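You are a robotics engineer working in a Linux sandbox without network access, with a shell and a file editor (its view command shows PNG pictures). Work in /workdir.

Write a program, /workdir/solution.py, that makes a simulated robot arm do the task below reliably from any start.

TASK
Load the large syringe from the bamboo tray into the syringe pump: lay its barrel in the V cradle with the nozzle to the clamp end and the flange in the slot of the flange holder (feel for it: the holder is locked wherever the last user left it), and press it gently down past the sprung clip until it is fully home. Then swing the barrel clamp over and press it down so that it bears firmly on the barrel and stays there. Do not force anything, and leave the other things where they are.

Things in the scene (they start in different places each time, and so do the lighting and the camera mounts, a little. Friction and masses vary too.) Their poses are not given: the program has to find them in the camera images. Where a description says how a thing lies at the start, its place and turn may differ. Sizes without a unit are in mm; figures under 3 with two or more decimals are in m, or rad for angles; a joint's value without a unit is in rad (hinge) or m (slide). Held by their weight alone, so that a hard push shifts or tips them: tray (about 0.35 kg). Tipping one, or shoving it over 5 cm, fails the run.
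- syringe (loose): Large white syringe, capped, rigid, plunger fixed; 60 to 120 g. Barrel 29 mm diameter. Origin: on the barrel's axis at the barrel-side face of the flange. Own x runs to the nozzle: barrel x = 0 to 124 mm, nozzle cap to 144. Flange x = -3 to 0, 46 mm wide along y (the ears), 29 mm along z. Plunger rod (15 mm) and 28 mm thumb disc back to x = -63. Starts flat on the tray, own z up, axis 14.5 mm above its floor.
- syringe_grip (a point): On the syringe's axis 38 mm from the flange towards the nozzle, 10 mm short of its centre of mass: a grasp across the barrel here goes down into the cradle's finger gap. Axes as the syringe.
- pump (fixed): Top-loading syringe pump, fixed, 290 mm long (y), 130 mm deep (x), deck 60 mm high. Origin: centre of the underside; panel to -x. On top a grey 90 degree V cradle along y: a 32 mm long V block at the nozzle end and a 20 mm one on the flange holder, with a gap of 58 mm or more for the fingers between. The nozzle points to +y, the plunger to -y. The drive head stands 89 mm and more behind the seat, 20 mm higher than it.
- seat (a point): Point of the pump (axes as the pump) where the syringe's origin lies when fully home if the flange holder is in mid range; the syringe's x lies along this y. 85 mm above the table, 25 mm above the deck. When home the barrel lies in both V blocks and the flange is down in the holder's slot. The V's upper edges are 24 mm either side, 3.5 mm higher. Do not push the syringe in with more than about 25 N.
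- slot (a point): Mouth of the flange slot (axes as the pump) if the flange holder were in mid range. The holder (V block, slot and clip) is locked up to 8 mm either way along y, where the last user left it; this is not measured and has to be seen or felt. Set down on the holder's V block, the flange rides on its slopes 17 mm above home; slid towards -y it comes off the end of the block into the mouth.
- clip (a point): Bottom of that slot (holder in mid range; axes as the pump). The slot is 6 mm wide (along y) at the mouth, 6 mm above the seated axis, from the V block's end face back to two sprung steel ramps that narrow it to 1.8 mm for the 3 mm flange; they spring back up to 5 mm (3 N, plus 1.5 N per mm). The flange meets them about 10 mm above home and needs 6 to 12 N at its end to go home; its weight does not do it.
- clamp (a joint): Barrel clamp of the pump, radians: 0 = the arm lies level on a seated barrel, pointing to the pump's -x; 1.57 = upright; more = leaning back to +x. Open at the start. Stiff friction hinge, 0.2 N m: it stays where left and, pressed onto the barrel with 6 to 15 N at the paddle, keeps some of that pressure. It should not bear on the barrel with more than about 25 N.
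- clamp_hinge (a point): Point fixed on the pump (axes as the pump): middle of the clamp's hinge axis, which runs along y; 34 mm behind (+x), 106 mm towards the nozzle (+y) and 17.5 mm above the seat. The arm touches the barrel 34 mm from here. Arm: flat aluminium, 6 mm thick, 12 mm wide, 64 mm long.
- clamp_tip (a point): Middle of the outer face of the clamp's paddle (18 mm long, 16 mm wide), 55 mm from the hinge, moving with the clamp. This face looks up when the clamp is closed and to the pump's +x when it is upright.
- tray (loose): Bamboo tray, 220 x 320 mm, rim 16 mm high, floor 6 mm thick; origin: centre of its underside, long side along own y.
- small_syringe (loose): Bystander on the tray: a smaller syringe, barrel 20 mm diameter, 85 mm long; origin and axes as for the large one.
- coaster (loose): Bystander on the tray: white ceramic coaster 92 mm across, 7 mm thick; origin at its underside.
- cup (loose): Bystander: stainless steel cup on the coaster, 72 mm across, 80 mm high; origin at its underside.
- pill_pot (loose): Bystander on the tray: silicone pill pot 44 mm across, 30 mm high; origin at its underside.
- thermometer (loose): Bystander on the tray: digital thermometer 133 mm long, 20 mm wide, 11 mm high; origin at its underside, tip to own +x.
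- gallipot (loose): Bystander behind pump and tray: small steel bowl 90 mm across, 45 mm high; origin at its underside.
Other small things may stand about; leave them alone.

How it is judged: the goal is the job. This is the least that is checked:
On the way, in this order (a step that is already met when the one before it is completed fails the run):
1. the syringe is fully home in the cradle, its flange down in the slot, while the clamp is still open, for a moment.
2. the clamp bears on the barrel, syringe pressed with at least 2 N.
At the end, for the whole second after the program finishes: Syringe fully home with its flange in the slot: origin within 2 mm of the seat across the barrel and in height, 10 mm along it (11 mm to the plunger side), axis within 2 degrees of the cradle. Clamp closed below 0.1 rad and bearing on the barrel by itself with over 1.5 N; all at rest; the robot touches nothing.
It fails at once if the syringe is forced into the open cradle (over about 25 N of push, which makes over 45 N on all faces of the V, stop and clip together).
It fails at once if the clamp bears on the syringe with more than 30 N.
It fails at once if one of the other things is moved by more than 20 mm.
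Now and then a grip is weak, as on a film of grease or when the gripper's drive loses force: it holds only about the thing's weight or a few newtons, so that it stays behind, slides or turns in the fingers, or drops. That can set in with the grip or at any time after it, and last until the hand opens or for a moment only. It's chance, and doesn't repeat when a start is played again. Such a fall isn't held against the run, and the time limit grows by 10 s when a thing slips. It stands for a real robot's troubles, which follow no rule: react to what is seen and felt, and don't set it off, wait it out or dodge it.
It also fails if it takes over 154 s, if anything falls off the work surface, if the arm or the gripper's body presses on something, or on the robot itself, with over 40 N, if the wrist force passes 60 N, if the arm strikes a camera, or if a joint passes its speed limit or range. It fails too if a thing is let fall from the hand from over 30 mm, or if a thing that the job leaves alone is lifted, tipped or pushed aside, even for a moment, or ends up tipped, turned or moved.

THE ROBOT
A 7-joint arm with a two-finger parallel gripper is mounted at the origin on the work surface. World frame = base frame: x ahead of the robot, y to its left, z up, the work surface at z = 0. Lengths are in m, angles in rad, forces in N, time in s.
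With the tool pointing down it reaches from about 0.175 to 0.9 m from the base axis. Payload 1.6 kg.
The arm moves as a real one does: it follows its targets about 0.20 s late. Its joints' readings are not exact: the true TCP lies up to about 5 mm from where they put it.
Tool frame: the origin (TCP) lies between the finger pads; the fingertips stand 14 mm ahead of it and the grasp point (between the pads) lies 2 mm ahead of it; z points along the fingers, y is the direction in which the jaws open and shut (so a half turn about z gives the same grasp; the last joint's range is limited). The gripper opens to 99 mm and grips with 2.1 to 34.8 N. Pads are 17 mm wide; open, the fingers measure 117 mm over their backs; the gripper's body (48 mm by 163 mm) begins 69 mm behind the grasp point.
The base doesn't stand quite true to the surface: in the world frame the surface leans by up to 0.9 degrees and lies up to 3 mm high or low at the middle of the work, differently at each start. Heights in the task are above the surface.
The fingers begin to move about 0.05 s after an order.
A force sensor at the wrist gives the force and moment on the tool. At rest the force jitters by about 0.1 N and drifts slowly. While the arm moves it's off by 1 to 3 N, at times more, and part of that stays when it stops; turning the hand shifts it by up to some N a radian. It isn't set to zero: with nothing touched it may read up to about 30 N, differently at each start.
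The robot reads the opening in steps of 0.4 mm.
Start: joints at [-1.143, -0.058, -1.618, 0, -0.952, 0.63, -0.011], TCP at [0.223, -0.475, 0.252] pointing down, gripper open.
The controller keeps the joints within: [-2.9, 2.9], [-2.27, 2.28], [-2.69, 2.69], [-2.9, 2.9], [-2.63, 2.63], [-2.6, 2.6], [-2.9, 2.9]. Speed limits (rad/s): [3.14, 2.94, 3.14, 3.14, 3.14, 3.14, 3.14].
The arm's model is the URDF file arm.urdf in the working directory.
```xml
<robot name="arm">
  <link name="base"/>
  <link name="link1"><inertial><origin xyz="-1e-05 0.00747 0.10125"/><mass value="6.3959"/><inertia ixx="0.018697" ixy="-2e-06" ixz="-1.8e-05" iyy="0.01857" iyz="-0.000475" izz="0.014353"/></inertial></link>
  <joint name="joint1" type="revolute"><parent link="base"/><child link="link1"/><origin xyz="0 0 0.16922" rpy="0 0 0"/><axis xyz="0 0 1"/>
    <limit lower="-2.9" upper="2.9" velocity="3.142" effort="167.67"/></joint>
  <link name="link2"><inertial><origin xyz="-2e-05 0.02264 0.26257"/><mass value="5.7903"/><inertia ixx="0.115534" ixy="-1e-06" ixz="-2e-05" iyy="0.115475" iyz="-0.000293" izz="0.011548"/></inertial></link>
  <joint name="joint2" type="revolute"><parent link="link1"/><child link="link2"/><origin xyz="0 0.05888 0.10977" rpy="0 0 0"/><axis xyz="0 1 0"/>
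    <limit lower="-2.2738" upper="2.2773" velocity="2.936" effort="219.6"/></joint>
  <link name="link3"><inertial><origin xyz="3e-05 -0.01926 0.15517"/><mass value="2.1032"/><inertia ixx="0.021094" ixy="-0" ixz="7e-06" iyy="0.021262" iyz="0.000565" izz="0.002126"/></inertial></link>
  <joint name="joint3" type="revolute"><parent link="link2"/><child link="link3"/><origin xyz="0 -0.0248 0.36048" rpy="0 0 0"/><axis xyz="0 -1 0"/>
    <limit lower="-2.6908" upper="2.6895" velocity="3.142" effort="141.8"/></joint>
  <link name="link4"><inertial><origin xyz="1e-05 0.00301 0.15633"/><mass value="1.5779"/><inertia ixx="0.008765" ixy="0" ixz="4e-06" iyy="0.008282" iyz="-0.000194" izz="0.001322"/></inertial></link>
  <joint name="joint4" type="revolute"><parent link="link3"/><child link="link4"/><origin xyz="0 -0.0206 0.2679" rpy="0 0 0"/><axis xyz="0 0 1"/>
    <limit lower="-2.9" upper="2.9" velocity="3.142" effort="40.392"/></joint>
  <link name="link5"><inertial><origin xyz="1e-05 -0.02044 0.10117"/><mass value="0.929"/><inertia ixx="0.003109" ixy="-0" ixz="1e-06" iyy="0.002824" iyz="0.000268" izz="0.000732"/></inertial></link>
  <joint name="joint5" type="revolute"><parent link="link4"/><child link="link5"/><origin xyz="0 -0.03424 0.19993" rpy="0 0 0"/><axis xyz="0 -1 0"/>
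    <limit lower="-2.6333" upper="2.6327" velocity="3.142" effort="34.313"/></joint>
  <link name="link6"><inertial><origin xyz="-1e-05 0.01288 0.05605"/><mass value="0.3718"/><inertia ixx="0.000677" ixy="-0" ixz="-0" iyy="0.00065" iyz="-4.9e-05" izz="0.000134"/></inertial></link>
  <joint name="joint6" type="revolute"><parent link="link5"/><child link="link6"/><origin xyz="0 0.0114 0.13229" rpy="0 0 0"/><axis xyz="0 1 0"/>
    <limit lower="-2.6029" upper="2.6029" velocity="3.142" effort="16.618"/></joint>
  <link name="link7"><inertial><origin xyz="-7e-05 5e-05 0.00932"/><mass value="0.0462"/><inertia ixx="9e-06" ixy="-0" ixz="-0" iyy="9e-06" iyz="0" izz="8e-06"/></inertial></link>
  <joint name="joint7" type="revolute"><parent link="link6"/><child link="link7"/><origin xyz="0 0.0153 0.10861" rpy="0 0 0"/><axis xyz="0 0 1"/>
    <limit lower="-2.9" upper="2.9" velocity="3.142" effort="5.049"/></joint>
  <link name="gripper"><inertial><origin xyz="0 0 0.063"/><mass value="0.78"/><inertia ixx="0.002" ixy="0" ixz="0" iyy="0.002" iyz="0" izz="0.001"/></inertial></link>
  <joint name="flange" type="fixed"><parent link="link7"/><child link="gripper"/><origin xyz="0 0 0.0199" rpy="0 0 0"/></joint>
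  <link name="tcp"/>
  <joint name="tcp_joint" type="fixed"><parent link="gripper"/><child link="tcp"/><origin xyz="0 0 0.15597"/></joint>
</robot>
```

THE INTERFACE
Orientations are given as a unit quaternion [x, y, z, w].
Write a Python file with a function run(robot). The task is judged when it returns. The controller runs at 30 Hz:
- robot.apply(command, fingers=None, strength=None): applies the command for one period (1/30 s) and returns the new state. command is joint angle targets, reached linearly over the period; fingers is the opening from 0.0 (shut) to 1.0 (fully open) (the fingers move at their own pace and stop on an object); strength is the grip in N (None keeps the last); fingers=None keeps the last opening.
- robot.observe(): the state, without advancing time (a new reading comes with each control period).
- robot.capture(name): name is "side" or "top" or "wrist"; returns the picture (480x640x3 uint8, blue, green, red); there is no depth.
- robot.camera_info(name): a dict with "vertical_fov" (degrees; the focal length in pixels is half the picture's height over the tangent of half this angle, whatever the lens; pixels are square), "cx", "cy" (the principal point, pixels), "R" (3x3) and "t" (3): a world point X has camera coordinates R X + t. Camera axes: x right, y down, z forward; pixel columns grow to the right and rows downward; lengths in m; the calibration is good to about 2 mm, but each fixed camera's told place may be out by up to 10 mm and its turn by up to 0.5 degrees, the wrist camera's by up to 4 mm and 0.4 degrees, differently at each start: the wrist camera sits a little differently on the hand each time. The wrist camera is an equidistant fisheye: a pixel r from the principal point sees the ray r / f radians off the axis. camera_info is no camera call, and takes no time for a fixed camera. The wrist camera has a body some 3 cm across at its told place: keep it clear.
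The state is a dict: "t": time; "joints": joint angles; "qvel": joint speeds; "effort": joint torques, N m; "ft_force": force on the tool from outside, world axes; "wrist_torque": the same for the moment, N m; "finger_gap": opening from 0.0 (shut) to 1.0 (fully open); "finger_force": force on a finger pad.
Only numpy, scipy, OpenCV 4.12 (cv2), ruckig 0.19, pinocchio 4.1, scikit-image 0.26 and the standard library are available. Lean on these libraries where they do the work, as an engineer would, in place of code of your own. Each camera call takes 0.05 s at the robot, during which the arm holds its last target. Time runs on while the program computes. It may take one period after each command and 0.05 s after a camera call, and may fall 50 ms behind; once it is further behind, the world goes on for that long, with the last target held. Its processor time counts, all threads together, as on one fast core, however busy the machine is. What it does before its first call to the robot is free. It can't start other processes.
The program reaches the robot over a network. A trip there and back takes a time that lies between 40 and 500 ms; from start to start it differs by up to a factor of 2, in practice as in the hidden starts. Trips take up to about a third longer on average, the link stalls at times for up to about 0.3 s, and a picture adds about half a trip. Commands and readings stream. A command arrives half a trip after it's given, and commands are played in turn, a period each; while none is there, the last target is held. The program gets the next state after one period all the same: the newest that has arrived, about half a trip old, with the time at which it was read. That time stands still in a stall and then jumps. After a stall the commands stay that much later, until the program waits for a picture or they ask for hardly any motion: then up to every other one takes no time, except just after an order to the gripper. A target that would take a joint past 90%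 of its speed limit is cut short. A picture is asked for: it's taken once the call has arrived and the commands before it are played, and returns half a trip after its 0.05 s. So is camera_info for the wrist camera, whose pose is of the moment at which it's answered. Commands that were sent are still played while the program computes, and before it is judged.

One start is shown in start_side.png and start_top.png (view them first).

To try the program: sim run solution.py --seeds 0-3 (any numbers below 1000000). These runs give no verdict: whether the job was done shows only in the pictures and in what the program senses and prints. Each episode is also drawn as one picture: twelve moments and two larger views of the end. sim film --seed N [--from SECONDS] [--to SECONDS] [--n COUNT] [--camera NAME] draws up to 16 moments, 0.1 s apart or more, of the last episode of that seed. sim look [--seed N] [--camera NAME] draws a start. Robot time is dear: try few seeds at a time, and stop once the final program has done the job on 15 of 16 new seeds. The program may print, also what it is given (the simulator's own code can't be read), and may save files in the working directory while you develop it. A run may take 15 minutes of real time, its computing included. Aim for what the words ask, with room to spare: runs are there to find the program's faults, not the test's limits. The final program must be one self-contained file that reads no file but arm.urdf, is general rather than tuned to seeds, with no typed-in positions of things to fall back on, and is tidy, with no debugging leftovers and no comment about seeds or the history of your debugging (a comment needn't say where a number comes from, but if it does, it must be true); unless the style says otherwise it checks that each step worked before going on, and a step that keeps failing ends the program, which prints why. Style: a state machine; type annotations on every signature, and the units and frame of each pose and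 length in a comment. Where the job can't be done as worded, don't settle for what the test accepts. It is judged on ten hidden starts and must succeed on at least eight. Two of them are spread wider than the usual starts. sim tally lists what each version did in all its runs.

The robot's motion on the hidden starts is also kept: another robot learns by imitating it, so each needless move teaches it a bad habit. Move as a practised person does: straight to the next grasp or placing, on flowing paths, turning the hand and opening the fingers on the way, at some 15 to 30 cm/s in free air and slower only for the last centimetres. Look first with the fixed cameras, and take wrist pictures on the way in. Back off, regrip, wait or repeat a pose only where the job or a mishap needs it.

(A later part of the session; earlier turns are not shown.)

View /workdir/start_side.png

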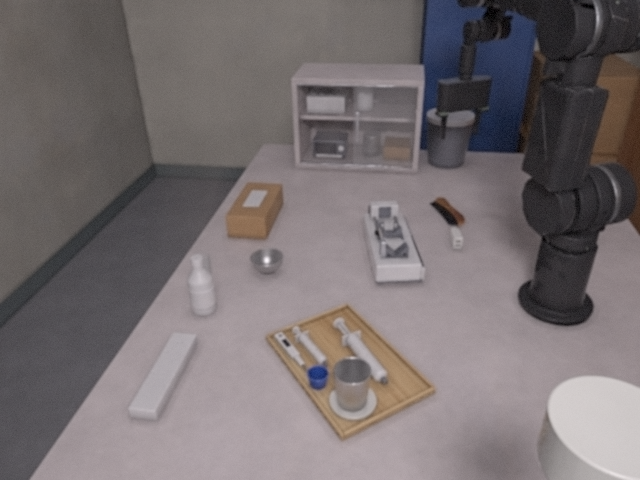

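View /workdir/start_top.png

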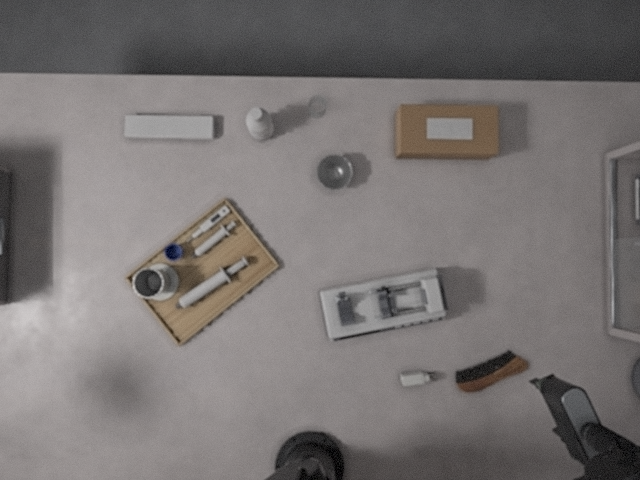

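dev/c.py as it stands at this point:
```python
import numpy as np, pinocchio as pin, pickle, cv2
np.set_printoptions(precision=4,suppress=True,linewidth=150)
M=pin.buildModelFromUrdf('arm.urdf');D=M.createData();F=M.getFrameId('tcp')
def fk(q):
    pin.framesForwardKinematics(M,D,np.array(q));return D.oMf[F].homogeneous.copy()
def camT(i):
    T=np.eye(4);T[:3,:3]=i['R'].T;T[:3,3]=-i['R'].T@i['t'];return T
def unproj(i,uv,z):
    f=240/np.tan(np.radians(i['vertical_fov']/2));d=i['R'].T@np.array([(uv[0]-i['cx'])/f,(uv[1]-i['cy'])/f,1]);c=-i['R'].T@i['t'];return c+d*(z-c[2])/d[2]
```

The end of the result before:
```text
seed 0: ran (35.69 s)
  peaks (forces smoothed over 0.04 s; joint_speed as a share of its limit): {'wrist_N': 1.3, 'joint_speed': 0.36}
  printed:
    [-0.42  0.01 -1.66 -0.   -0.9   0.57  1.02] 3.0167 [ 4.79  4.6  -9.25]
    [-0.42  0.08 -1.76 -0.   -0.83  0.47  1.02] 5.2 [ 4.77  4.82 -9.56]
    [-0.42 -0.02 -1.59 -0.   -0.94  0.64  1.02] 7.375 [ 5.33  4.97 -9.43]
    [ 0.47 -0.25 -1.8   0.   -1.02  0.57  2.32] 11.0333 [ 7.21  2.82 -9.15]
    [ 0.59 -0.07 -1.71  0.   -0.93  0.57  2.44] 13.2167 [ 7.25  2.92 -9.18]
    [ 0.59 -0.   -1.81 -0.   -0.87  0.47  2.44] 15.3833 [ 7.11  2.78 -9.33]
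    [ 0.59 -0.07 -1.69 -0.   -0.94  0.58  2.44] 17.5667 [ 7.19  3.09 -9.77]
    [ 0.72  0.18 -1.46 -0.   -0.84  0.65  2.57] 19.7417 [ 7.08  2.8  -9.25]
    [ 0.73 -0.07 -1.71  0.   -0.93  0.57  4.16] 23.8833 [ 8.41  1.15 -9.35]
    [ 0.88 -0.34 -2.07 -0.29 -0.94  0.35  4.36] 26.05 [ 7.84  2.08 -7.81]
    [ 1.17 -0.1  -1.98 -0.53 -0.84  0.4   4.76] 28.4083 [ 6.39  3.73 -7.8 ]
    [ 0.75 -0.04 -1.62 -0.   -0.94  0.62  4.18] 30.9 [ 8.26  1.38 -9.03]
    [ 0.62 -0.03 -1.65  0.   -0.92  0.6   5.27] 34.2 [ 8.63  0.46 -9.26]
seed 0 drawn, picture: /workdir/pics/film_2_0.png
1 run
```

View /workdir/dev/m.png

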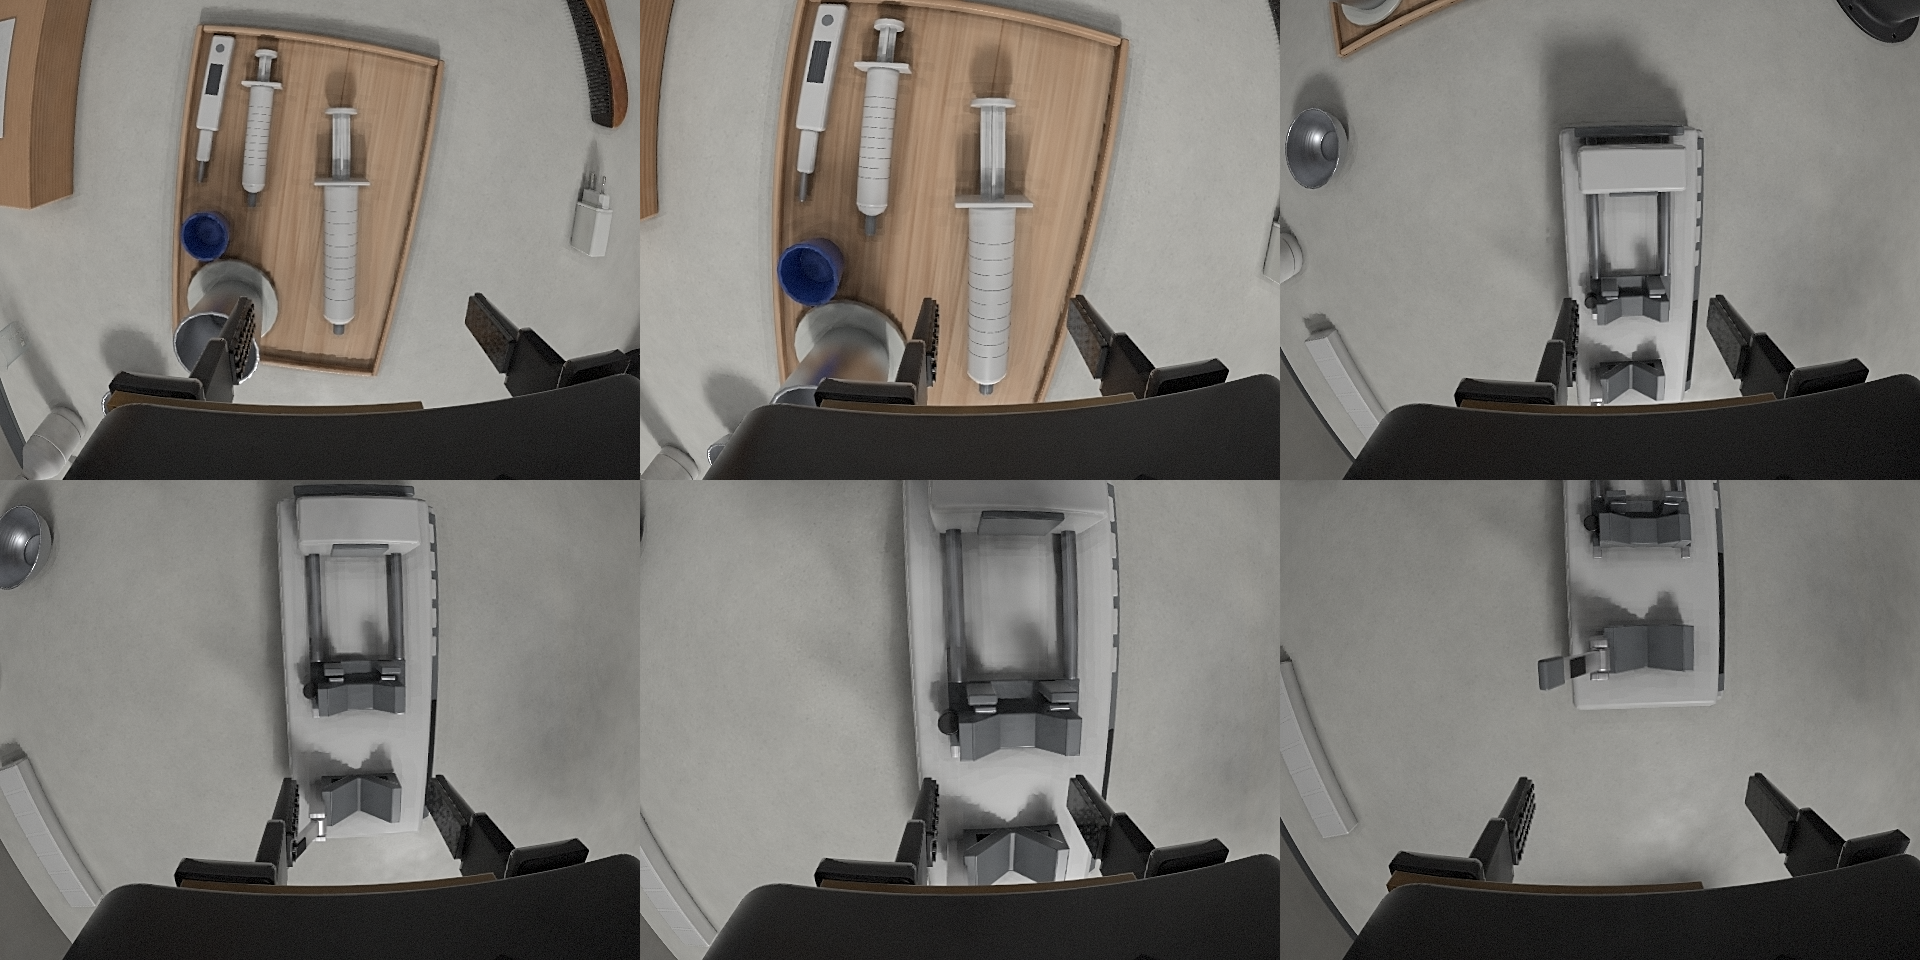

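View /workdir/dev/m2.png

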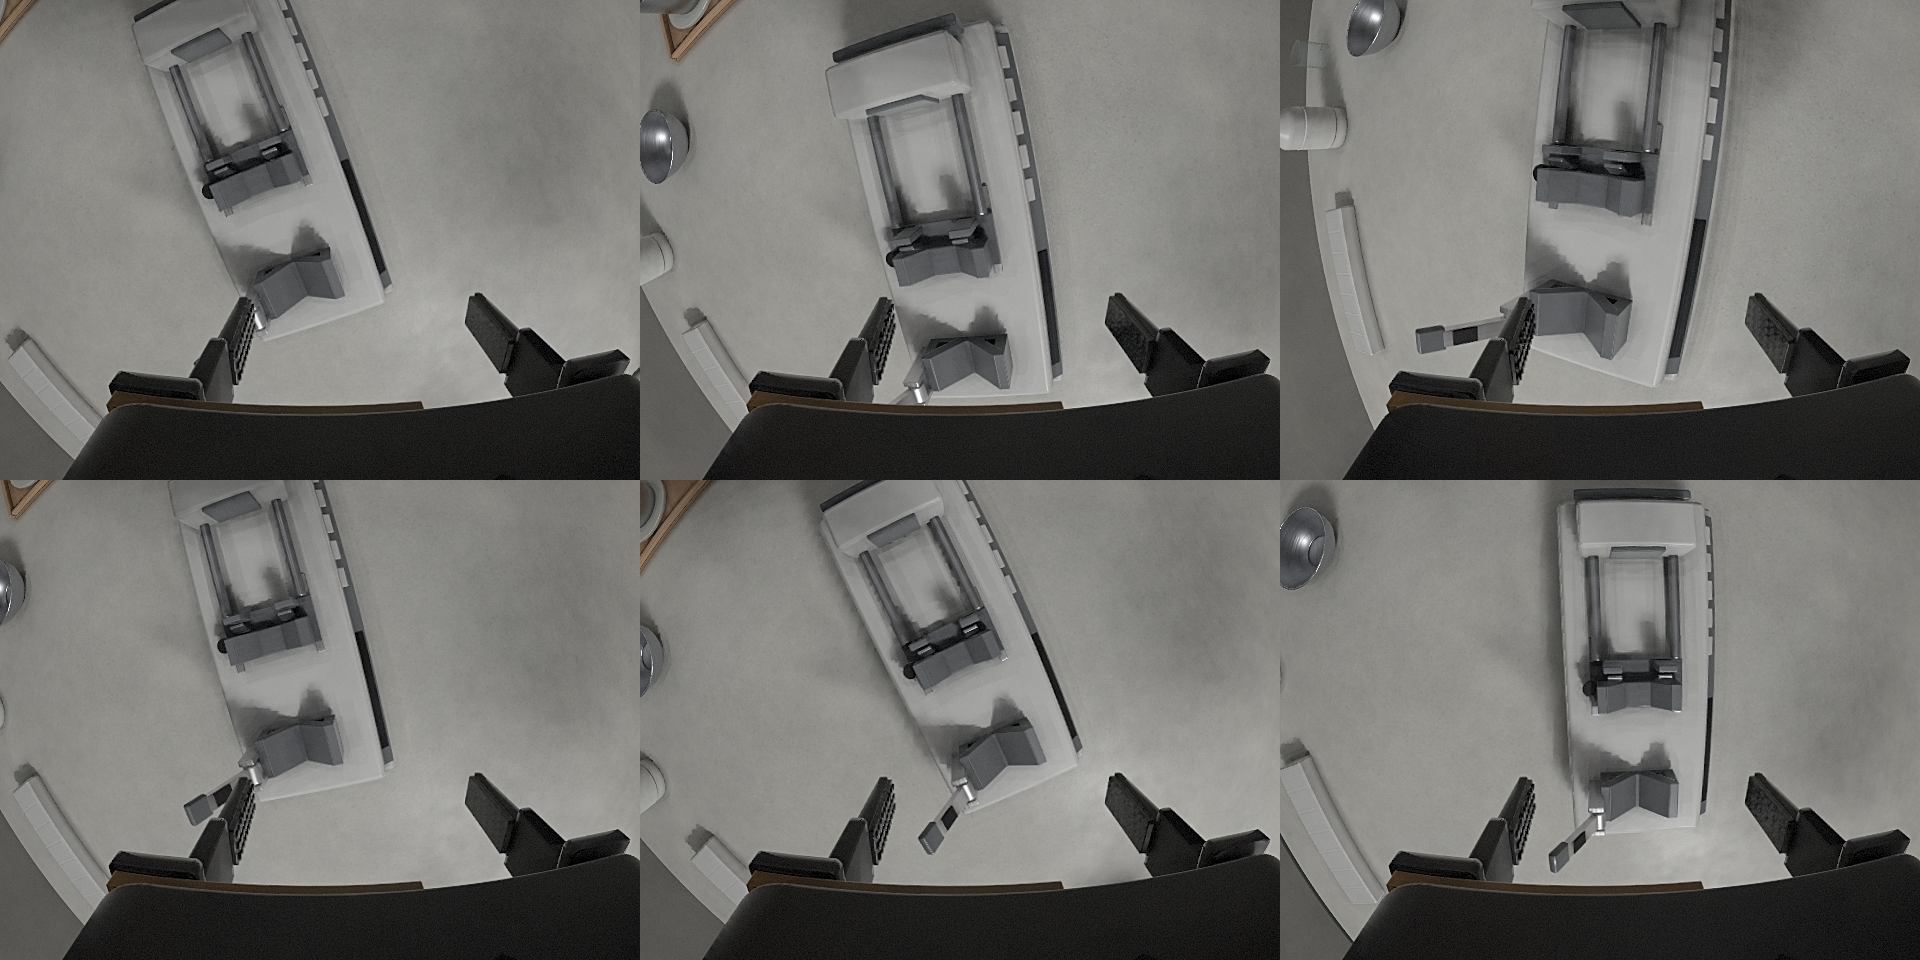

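```bash
cd /workdir; python - <<'E'
import sys;sys.path.insert(0,'dev')
from c import *
o,l=pickle.load(open('data/p1.pkl','rb'))
def z(i,x,y,w=200,h=240,s=4):
    im=o[i]['im'][y:y+h,x:x+w];im=(255*(im/255.)**.75).astype('u1');return cv2.resize(im,None,fx=s,fy=s,interpolation=cv2.INTER_CUBIC)
cv2.imwrite('dev/m.png',np.vstack([np.hstack([z(5,280,175),z(10,230,130)]),np.hstack([z(7,245,0),z(9,225,185)])]))
for x in o: print((np.linalg.inv(fk(x['s']['joints']))@camT(x['info']))[:3,3]*1e3,(x['s']['joints']-x['q'])*1e3)
for c,s in l[:110:3]:print(round(s['t'],3),c[[0,6]],s['joints'][[0,6]],s['ft_force'],s['wrist_torque'])
E
```

View /workdir/dev/m.png

```text
[ -78.7147   20.266  -135.1018] [-0.0064 -0.0004  0.0005  0.0643 -0.0033  0.0051  0.0119]
[ -78.7143   20.266  -135.0995] [ 0.0006 -0.0525  0.0184 -0.0472  0.0027 -0.0074  0.0091]
[ -78.7165   20.2641 -135.1011] [ 0.0043  0.0482 -0.042  -0.1414  0.0018 -0.0016  0.0125]
[ -78.7152   20.2651 -135.0984] [-0.0051  0.0036  0.0062 -0.0217  0.0002 -0.0003  0.0126]
[ -78.7159   20.266  -135.0995] [-0.0086 -0.064  -0.0093  0.235  -0.0087 -0.0038  0.0099]
[ -78.7138   20.2657 -135.1001] [ 0.0034 -0.1378  0.0169 -0.0608 -0.0008  0.0025  0.0068]
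[ -78.715    20.2635 -135.0956] [ 0.0027  0.0666 -0.0127 -0.0626 -0.0028  0.0021  0.0109]
[ -78.715    20.2645 -135.1013] [-0.0118 -0.083  -0.0268 -0.0559 -0.0093  0.0092  0.002 ]
[ -78.7133   20.266  -135.0972] [   -0.2849     5.0859     4.9614     0.0395     1.7227     1.6653 -1255.409 ]
[ -78.7138   20.2644 -135.099 ] [  -27.5227    51.7746    68.3938    53.1218     2.5521    40.3444 -1464.134 ]
[ -78.7143   20.2658 -135.0997] [  -80.1271   -56.6508   -13.9152    71.5723   -26.5912    -5.842  -1858.7611]
[ -78.7164   20.2652 -135.0993] [   44.6774   -10.1402   -42.7612   -58.0144     9.4681   -26.4107 -1275.2898]
[ -78.7145   20.2666 -135.0999] [   25.3696    -2.1298     3.9459    -1.526     -2.1533     3.8009 -2369.5729]
0.0 [-1.1432 -0.0112] [-1.1433 -0.0113] [ 2.8657  5.5441 -9.2887] [ 0.2008 -0.1883 -0.0524]
0.0 [-1.1402 -0.0069] [-1.1433 -0.0113] [ 2.8657  5.5441 -9.2887] [ 0.2008 -0.1883 -0.0524]
0.05 [-1.1283  0.0102] [-1.1433 -0.0113] [ 2.8297  5.536  -9.2579] [ 0.2122 -0.1889 -0.0543]
0.142 [-1.1036  0.0454] [-1.1433 -0.0113] [ 3.0463  5.6652 -9.2555] [ 0.2079 -0.1906 -0.0542]
0.25 [-1.0647  0.101 ] [-1.1433 -0.0113] [ 2.7559  5.3564 -9.2569] [ 0.2115 -0.195  -0.0516]
0.35 [-1.012   0.1762] [-1.1433 -0.0113] [ 2.9741  5.8481 -9.2172] [ 0.2082 -0.1785 -0.0426]
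0.442 [-0.9474  0.2686] [-1.1422 -0.0085] [ 2.4993  5.273  -8.849 ] [ 0.198  -0.1716 -0.0557]
0.55 [-0.8738  0.3736] [-1.1344  0.0039] [  2.2615   5.6356 -10.3067] [ 0.1859 -0.1563 -0.0439]
0.65 [-0.7953  0.4858] [-1.1165  0.0298] [ 1.9618  6.6316 -9.0492] [ 0.1877 -0.1496 -0.0497]
0.742 [-0.716  0.599] [-1.0894  0.0687] [ 0.087   4.362  -9.3592] [ 0.1796 -0.156  -0.0515]
0.85 [-0.6404  0.7071] [-1.0431  0.1349] [ 2.9594  3.3496 -8.9302] [ 0.1815 -0.171  -0.0553]
0.95 [-0.5724  0.8042] [-0.9894  0.2109] [  1.9381   3.4889 -10.6169] [ 0.1636 -0.1705 -0.0587]
1.05 [-0.5154  0.8856] [-0.9255  0.3023] [ 3.1213  5.4191 -8.3788] [ 0.1556 -0.1884 -0.0436]
1.15 [-0.4718  0.9479] [-0.8528  0.4054] [ 4.8352  5.2845 -9.245 ] [ 0.1513 -0.2148 -0.0458]
1.25 [-0.4425  0.9898] [-0.7757  0.5143] [ 3.3808  5.4623 -9.3152] [ 0.1724 -0.2363 -0.0533]
1.35 [-0.4266  1.0125] [-0.6988  0.6229] [  3.3815   7.2556 -12.2503] [ 0.171  -0.2478 -0.0379]
1.45 [-0.4212  1.0202] [-0.6263  0.7251] [ 4.5705  3.0662 -9.3778] [ 0.1839 -0.2728 -0.0454]
1.542 [-0.4208  1.0208] [-0.567   0.8088] [ 4.201   7.2428 -9.3663] [ 0.1836 -0.2767 -0.0511]
1.65 [-0.4208  1.0208] [-0.509   0.8906] [ 5.323   6.4659 -7.4087] [ 0.193  -0.2822 -0.062 ]
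1.75 [-0.4208  1.0208] [-0.4691  0.9471] [ 5.1948  6.4597 -9.768 ] [ 0.1857 -0.2719 -0.0605]
1.85 [-0.4208  1.0208] [-0.4427  0.9847] [ 5.837   5.2377 -9.9575] [ 0.1904 -0.2826 -0.0484]
1.942 [-0.4208  1.0208] [-0.4295  1.0045] [ 6.1085  5.1378 -9.7028] [ 0.1821 -0.278  -0.0507]
3.05 [-0.4208  1.0208] [-0.4208  1.0208] [ 4.9909  4.776  -9.5105] [ 0.1421 -0.2674 -0.0507]
3.158 [-0.4208  1.0208] [-0.4208  1.0208] [ 4.8476  4.8605 -9.7214] [ 0.1592 -0.2604 -0.0528]
3.258 [-0.4208  1.0208] [-0.4208  1.0208] [ 4.9248  4.9868 -9.4593] [ 0.1471 -0.2481 -0.0651]
3.358 [-0.4208  1.0208] [-0.4208  1.0208] [ 4.8532  4.8297 -9.5247] [ 0.1571 -0.2606 -0.0587]
3.45 [-0.4208  1.0208] [-0.4208  1.0208] [ 4.9908  4.8698 -9.5768] [ 0.1558 -0.256  -0.0475]
3.558 [-0.4208  1.0208] [-0.4208  1.0208] [ 4.9787  4.5196 -9.3146] [ 0.1562 -0.2588 -0.0515]
3.65 [-0.4208  1.0208] [-0.4208  1.0208] [ 4.4421  4.7272 -9.1919] [ 0.1551 -0.2465 -0.0545]
3.758 [-0.4208  1.0208] [-0.4208  1.0208] [ 5.6329  4.537  -7.6712] [ 0.1554 -0.261  -0.051 ]
3.85 [-0.4208  1.0208] [-0.4208  1.0208] [ 6.5985  4.5558 -8.4782] [ 0.1495 -0.2518 -0.0529]
3.958 [-0.4208  1.0208] [-0.4208  1.0208] [  4.6182   5.9251 -10.178 ] [ 0.1518 -0.2564 -0.0578]
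4.058 [-0.4208  1.0208] [-0.4208  1.0208] [ 5.2606  4.1555 -8.4654] [ 0.1658 -0.259  -0.0588]
4.158 [-0.4208  1.0208] [-0.4208  1.0208] [  5.0515   2.9289 -10.3919] [ 0.1705 -0.261  -0.0576]
5.258 [-0.4208  1.0208] [-0.4208  1.0208] [ 4.941   4.7817 -9.239 ] [ 0.1595 -0.2561 -0.0521]
5.35 [-0.4208  1.0208] [-0.4208  1.0208] [ 5.0614  5.0893 -8.9659] [ 0.1536 -0.2512 -0.0535]
5.458 [-0.4208  1.0208] [-0.4208  1.0208] [ 4.7926  4.5697 -9.3355] [ 0.1584 -0.2548 -0.042 ]
```

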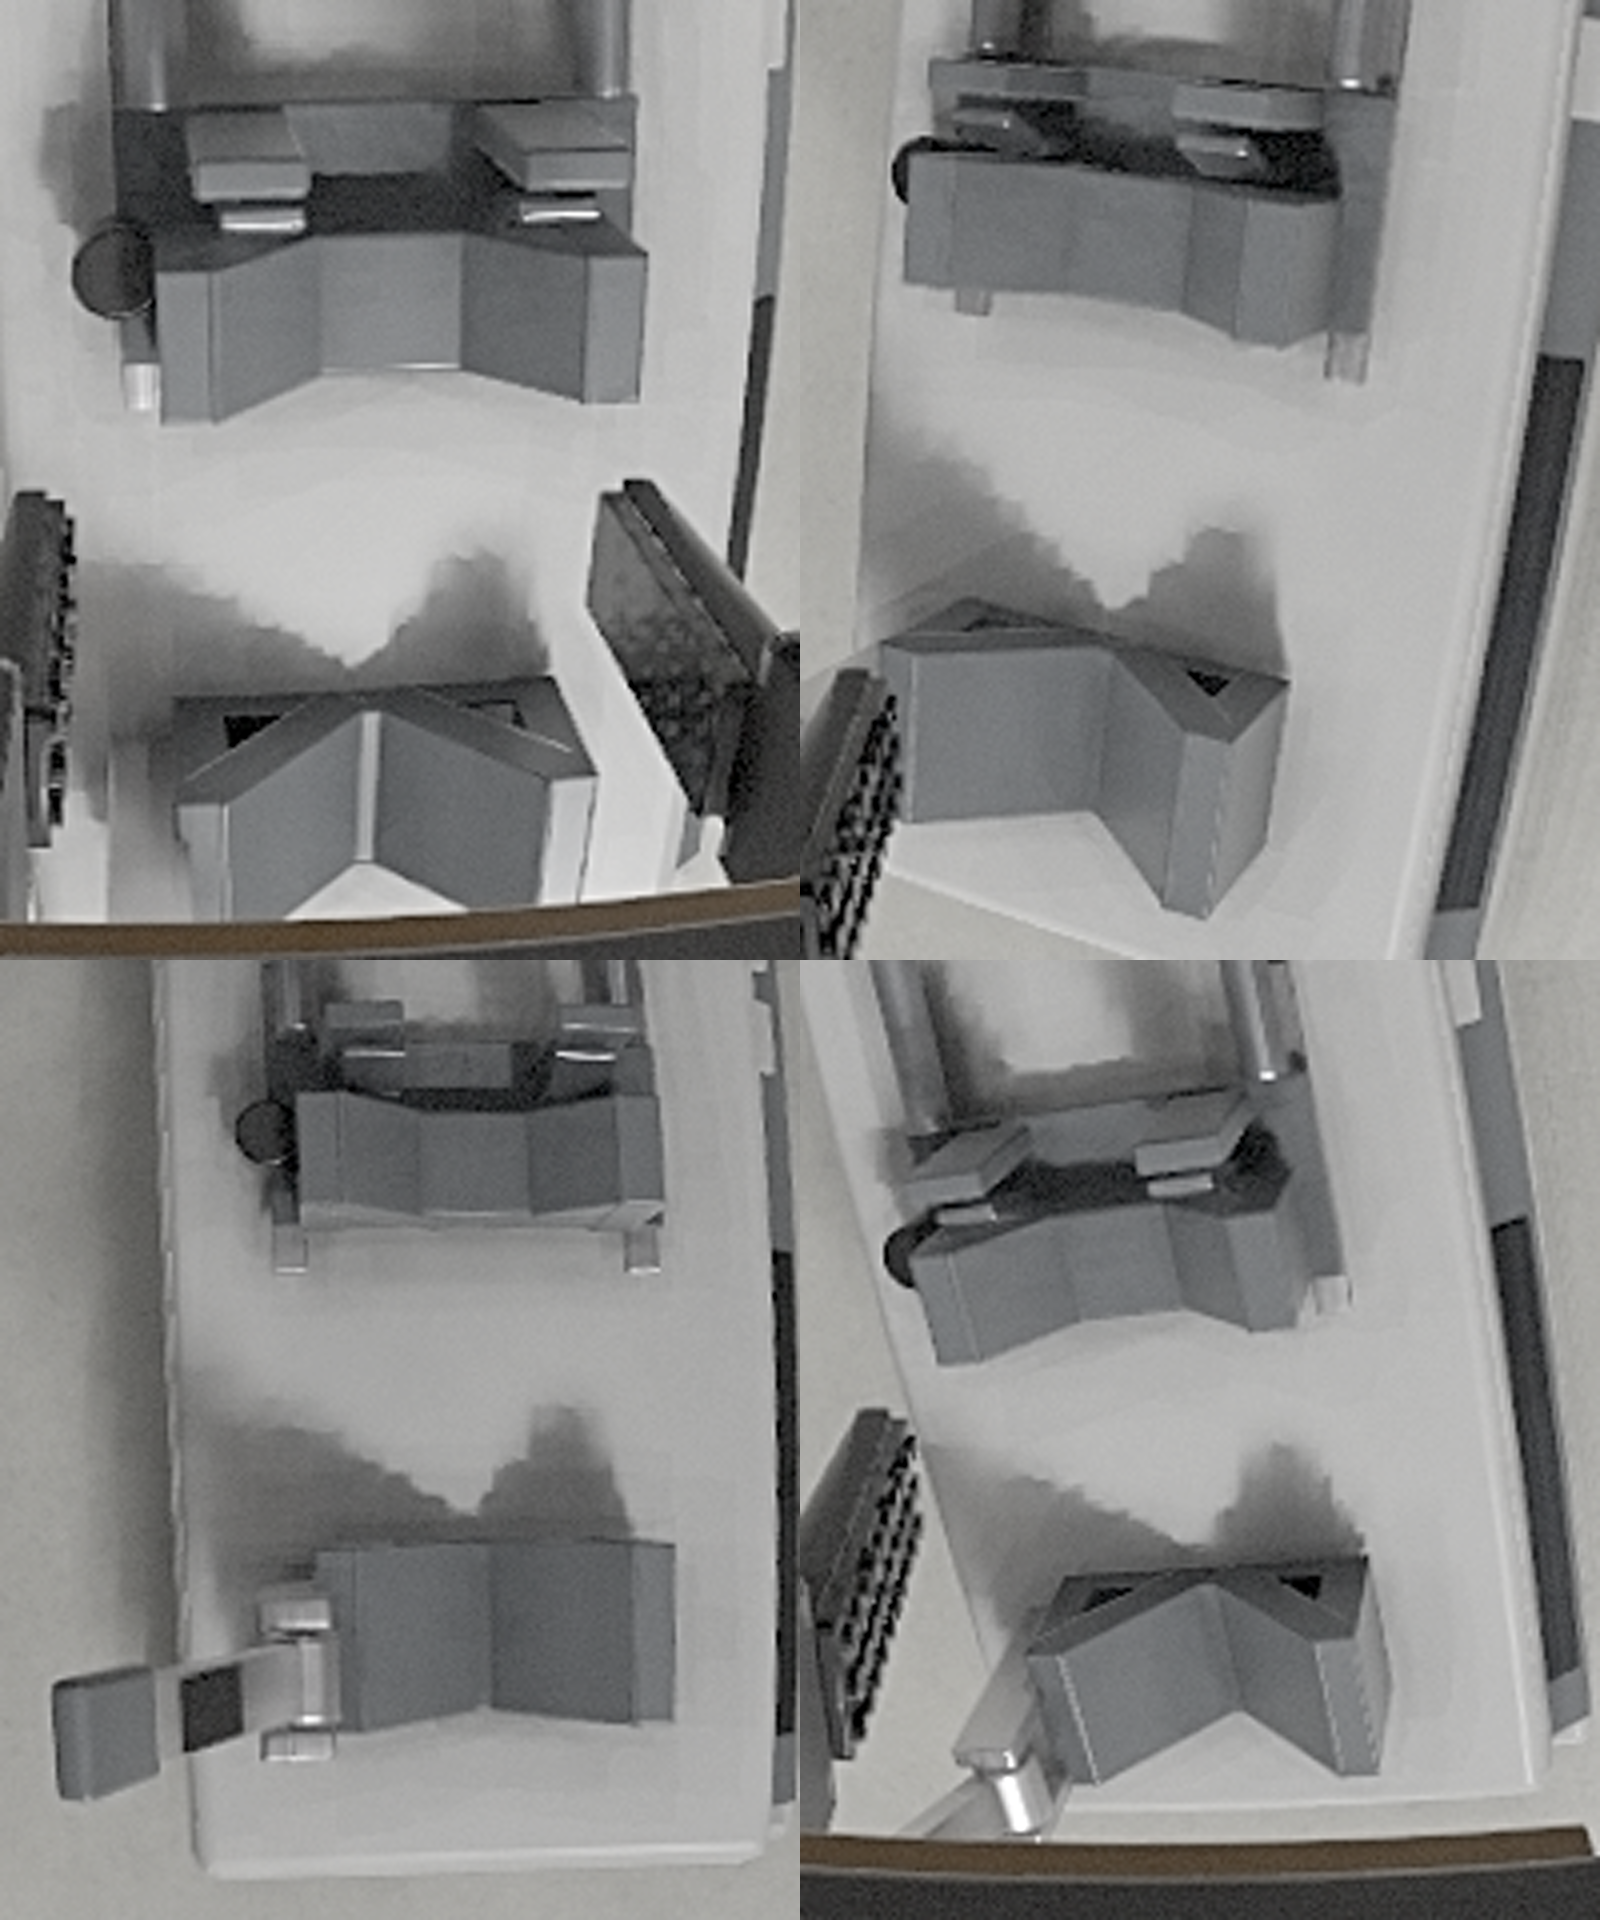

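```bash
cd /workdir; cat >> dev/c.py <<'E'
from scipy.spatial.transform import Rotation as Rot
from scipy.optimize import least_squares
def T6(x):
    T=np.eye(4);T[:3,:3]=Rot.from_rotvec(x[3:6]).as_matrix();T[:3,3]=x[:3];return T
def proj(i,Tc,X,fish=True):
    f=240/np.tan(np.radians(i['vertical_fov']/2));c=(np.atleast_2d(X)-Tc[:3,3])@Tc[:3,:3]
    r=np.hypot(c[:,0],c[:,1]);s=np.arctan2(r,c[:,2])/r if fish else 1/c[:,2]
    return c[:,:2]*(f*s)[:,None]+[i['cx'],i['cy']]
E
cat > dev/ba.py <<'E'
import sys;sys.path.insert(0,'dev')
from c import *
o,l=pickle.load(open('data/p1.pkl','rb'))
org={5:(280,175,0,0),10:(230,130,800,0),7:(245,0,0,960),9:(225,185,800,960)}
P={ # name: clicks
'hLr':{5:(213,268),10:(955,153),7:(347,1092),9:(947,1253)},
'hLf':{5:(215,422),10:(948,289),7:(346,1203),9:(980,1362)},
'hRr':{5:(587,254),10:(1248,202),7:(616,1097),9:(1226,1220)},
'hRf':{5:(583,403),10:(1236,340),7:(620,1204),9:(1250,1331)},
'hLLr':{5:(158,272),10:(908,153),7:(298,1093),9:(913,1258)},
'hLLf':{5:(161,422),10:(904,284),7:(300,1205),9:(940,1365)},
'hRRr':{5:(647,252),7:(659,1097),9:(1270,1214)},
'hRRf':{5:(640,401),7:(662,1203),9:(1295,1325),10:(1281,349)},
'fLr':{5:(318,236),7:(421,1110),9:(1057,1213),10:(1076,167)},
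'fRr':{5:(463,232),7:(527,1112),9:(1165,1203),10:(1196,184)},
'fLf':{5:(320,373),7:(418,1211),9:(1082,1321)},
'fRf':{5:(461,367),7:(529,1212),9:(1184,1309),10:(1185,312)},
'nLr':{5:(222,803),10:(913,653),7:(355,1546),9:(1061,1655)},
'nLf':{10:(912,822),7:(359,1731),9:(1099,1784)},
'nRr':{5:(549,779),10:(1186,734),7:(633,1541),9:(1313,1640)},
'nRf':{10:(1164,906),7:(633,1723),9:(1342,1776)},
'nRRr':{5:(597,773),10:(1230,743),7:(675,1545),9:(1356,1637)},
'nRRf':{10:(1204,918),7:(674,1720),9:(1379,1774)},
'nBf':{5:(366,861),10:(1092,812),7:(488,1707),9:(1240,1712)},
'nBr':{5:(369,711),10:(1110,652),7:(490,1543),9:(1213,1583)},
'nbaseR':{5:(555,677),10:(1289,680),9:(1368,1556)},
'nbaseL':{5:(175,698),9:(1064,1577)},
'postRrl':{5:(528,150),10:(1176,85),7:(562,1005),9:(1135,1152)},
'postRfl':{5:(529,191),10:(1174,117),7:(562,1030),9:(1140,1175)},
'postLrr':{5:(305,158),7:(402,1002),9:(985,1172)},
'postLrl':{5:(197,163),7:(327,1001),10:(932,60)},
'baseRr':{5:(636,96),10:(1395,97),9:(1305,1076)},
'knob':{5:(114,271),7:(265,1132)},
}
names=list(P);V=list(org)
def uv(v,c):x,y,a,b=org[v];return np.array([x+(c[0]-a+.5)/4-.5,y+(c[1]-b+.5)/4-.5])
known={'hLr':(24,None,3.5),'hLf':(24,None,3.5),'hRr':(-24,None,3.5),'hRf':(-24,None,3.5),'nLr':(24,86,3.5),'nLf':(24,118,3.5),'nRr':(-24,86,3.5),'nRf':(-24,118,3.5)}
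def res(x):
    Tp=T6(x[:6]);He=T6(x[6:12]);X=x[12+24:].reshape(-1,3);r=[x[6:9]/.003*.3,x[9:12]/.005*.3,x[12:36]/np.tile([.001]*3+[.002]*3,4)*.5]
    for n,p in zip(names,X):
        for v,c in P[n].items():
            k=V.index(v);r.append(proj(o[v]['info'],camT(o[v]['info'])@He@T6(x[12+6*k:18+6*k]),Tp[:3,:3]@p/1e3+Tp[:3,3])[0]-uv(v,c))
        if n in known:r.append([(a-b)*1 for a,b in zip(p,known[n]) if b is not None])
    return np.concatenate(r)
x0=np.r_[.413,.255,.085,0,0,-.28,np.zeros(30),np.zeros(3*len(names))]
s=least_squares(res,x0,loss='soft_l1',x_scale='jac');x=s.x;print(x[:12],x[12:36].reshape(4,6),np.std(s.fun))
for n,p in zip(names,x[36:].reshape(-1,3)):print(n,p.round(1))
pickle.dump((T6(x[:6]),T6(x[6:12])),open('data/ba.pkl','wb'))
Tp,He=T6(x[:6]),T6(x[6:12])
def ortho(v,z):
    X,Y=np.meshgrid(np.arange(90,-90,-1/3),np.arange(-160,160,1/3));p=np.c_[X.ravel(),Y.ravel(),np.full(X.size,z)]/1e3
    u=proj(o[v]['info'],camT(o[v]['info'])@He,p@Tp[:3,:3].T+Tp[:3,3]).reshape(*X.shape,2).astype('f4')
    im=cv2.remap(o[v]['im'],u,None,cv2.INTER_CUBIC)
    for g in range(-160,160,20):cv2.line(im,(0,(g+160)*3),(15,(g+160)*3),(0,0,255));cv2.putText(im,str(g),(16,(g+160)*3+4),0,.4,(0,0,255))
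    for g in range(-80,90,20):cv2.line(im,((90-g)*3,0),((90-g)*3,15),(0,0,255));cv2.putText(im,str(g),((90-g)*3-8,28),0,.4,(0,0,255))
    return im
cv2.imwrite('dev/m.png',np.vstack([np.hstack([ortho(v,z) for v in (3,6,9)]) for z in (-25,20)]))
E
python dev/ba.py
```

View /workdir/dev/m.png

```text
[ 0.4     0.2547  0.0938 -0.0428 -0.0163 -0.2359  0.0033  0.0002 -0.0065  0.0365 -0.0066 -0.0009] [[-0.0005 -0.0007  0.0003  0.0019 -0.0005 -0.0053]
 [ 0.0005 -0.0105 -0.0005  0.0013 -0.0001  0.0106]
 [-0.0006  0.0008  0.0023 -0.0014 -0.0003 -0.0033]
 [ 0.0008  0.0064 -0.0025 -0.0008  0.0006  0.0022]] 0.6276201912430641
hLr [23.5  5.9  3.7]
hLf [23.6 26.3  3.1]
hRr [-23.5   6.6   3.5]
hRf [-23.8  26.1   3.4]
hLLr [30.5  6.2  4.3]
hLLf [30.9 26.2  3.2]
hRRr [-31.    6.3   4.5]
hRRf [-31.1  25.8   4.6]
fLr [ 9.   6.3 -9.5]
fRr [-10.3   6.6  -9.7]
fLf [  9.1  25.7 -10. ]
fRf [-10.3  25.7  -9.8]
nLr [24.1 86.   3.8]
nLf [ 24.  118.1   3.3]
nRr [-23.9  86.    3.8]
nRf [-24.  117.8   3.4]
nRRr [-31.3  86.    3.7]
nRRf [-31.2 117.2   4.1]
nBf [ -0.8 117.6 -17.9]
nBr [ -0.9  86.7 -18.6]
nbaseR [-31.3  84.9 -21.7]
nbaseL [ 30.   84.4 -21.4]
postRrl [-13.5  -8.3   9.9]
postRfl [-13.6  -3.8   9.8]
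postLrr [12.6 -8.2  8.1]
postLrl [25.3 -8.5  9.7]
baseRr [-36.4  -9.6 -17.3]
knob [36.  10.  -9.7]
```

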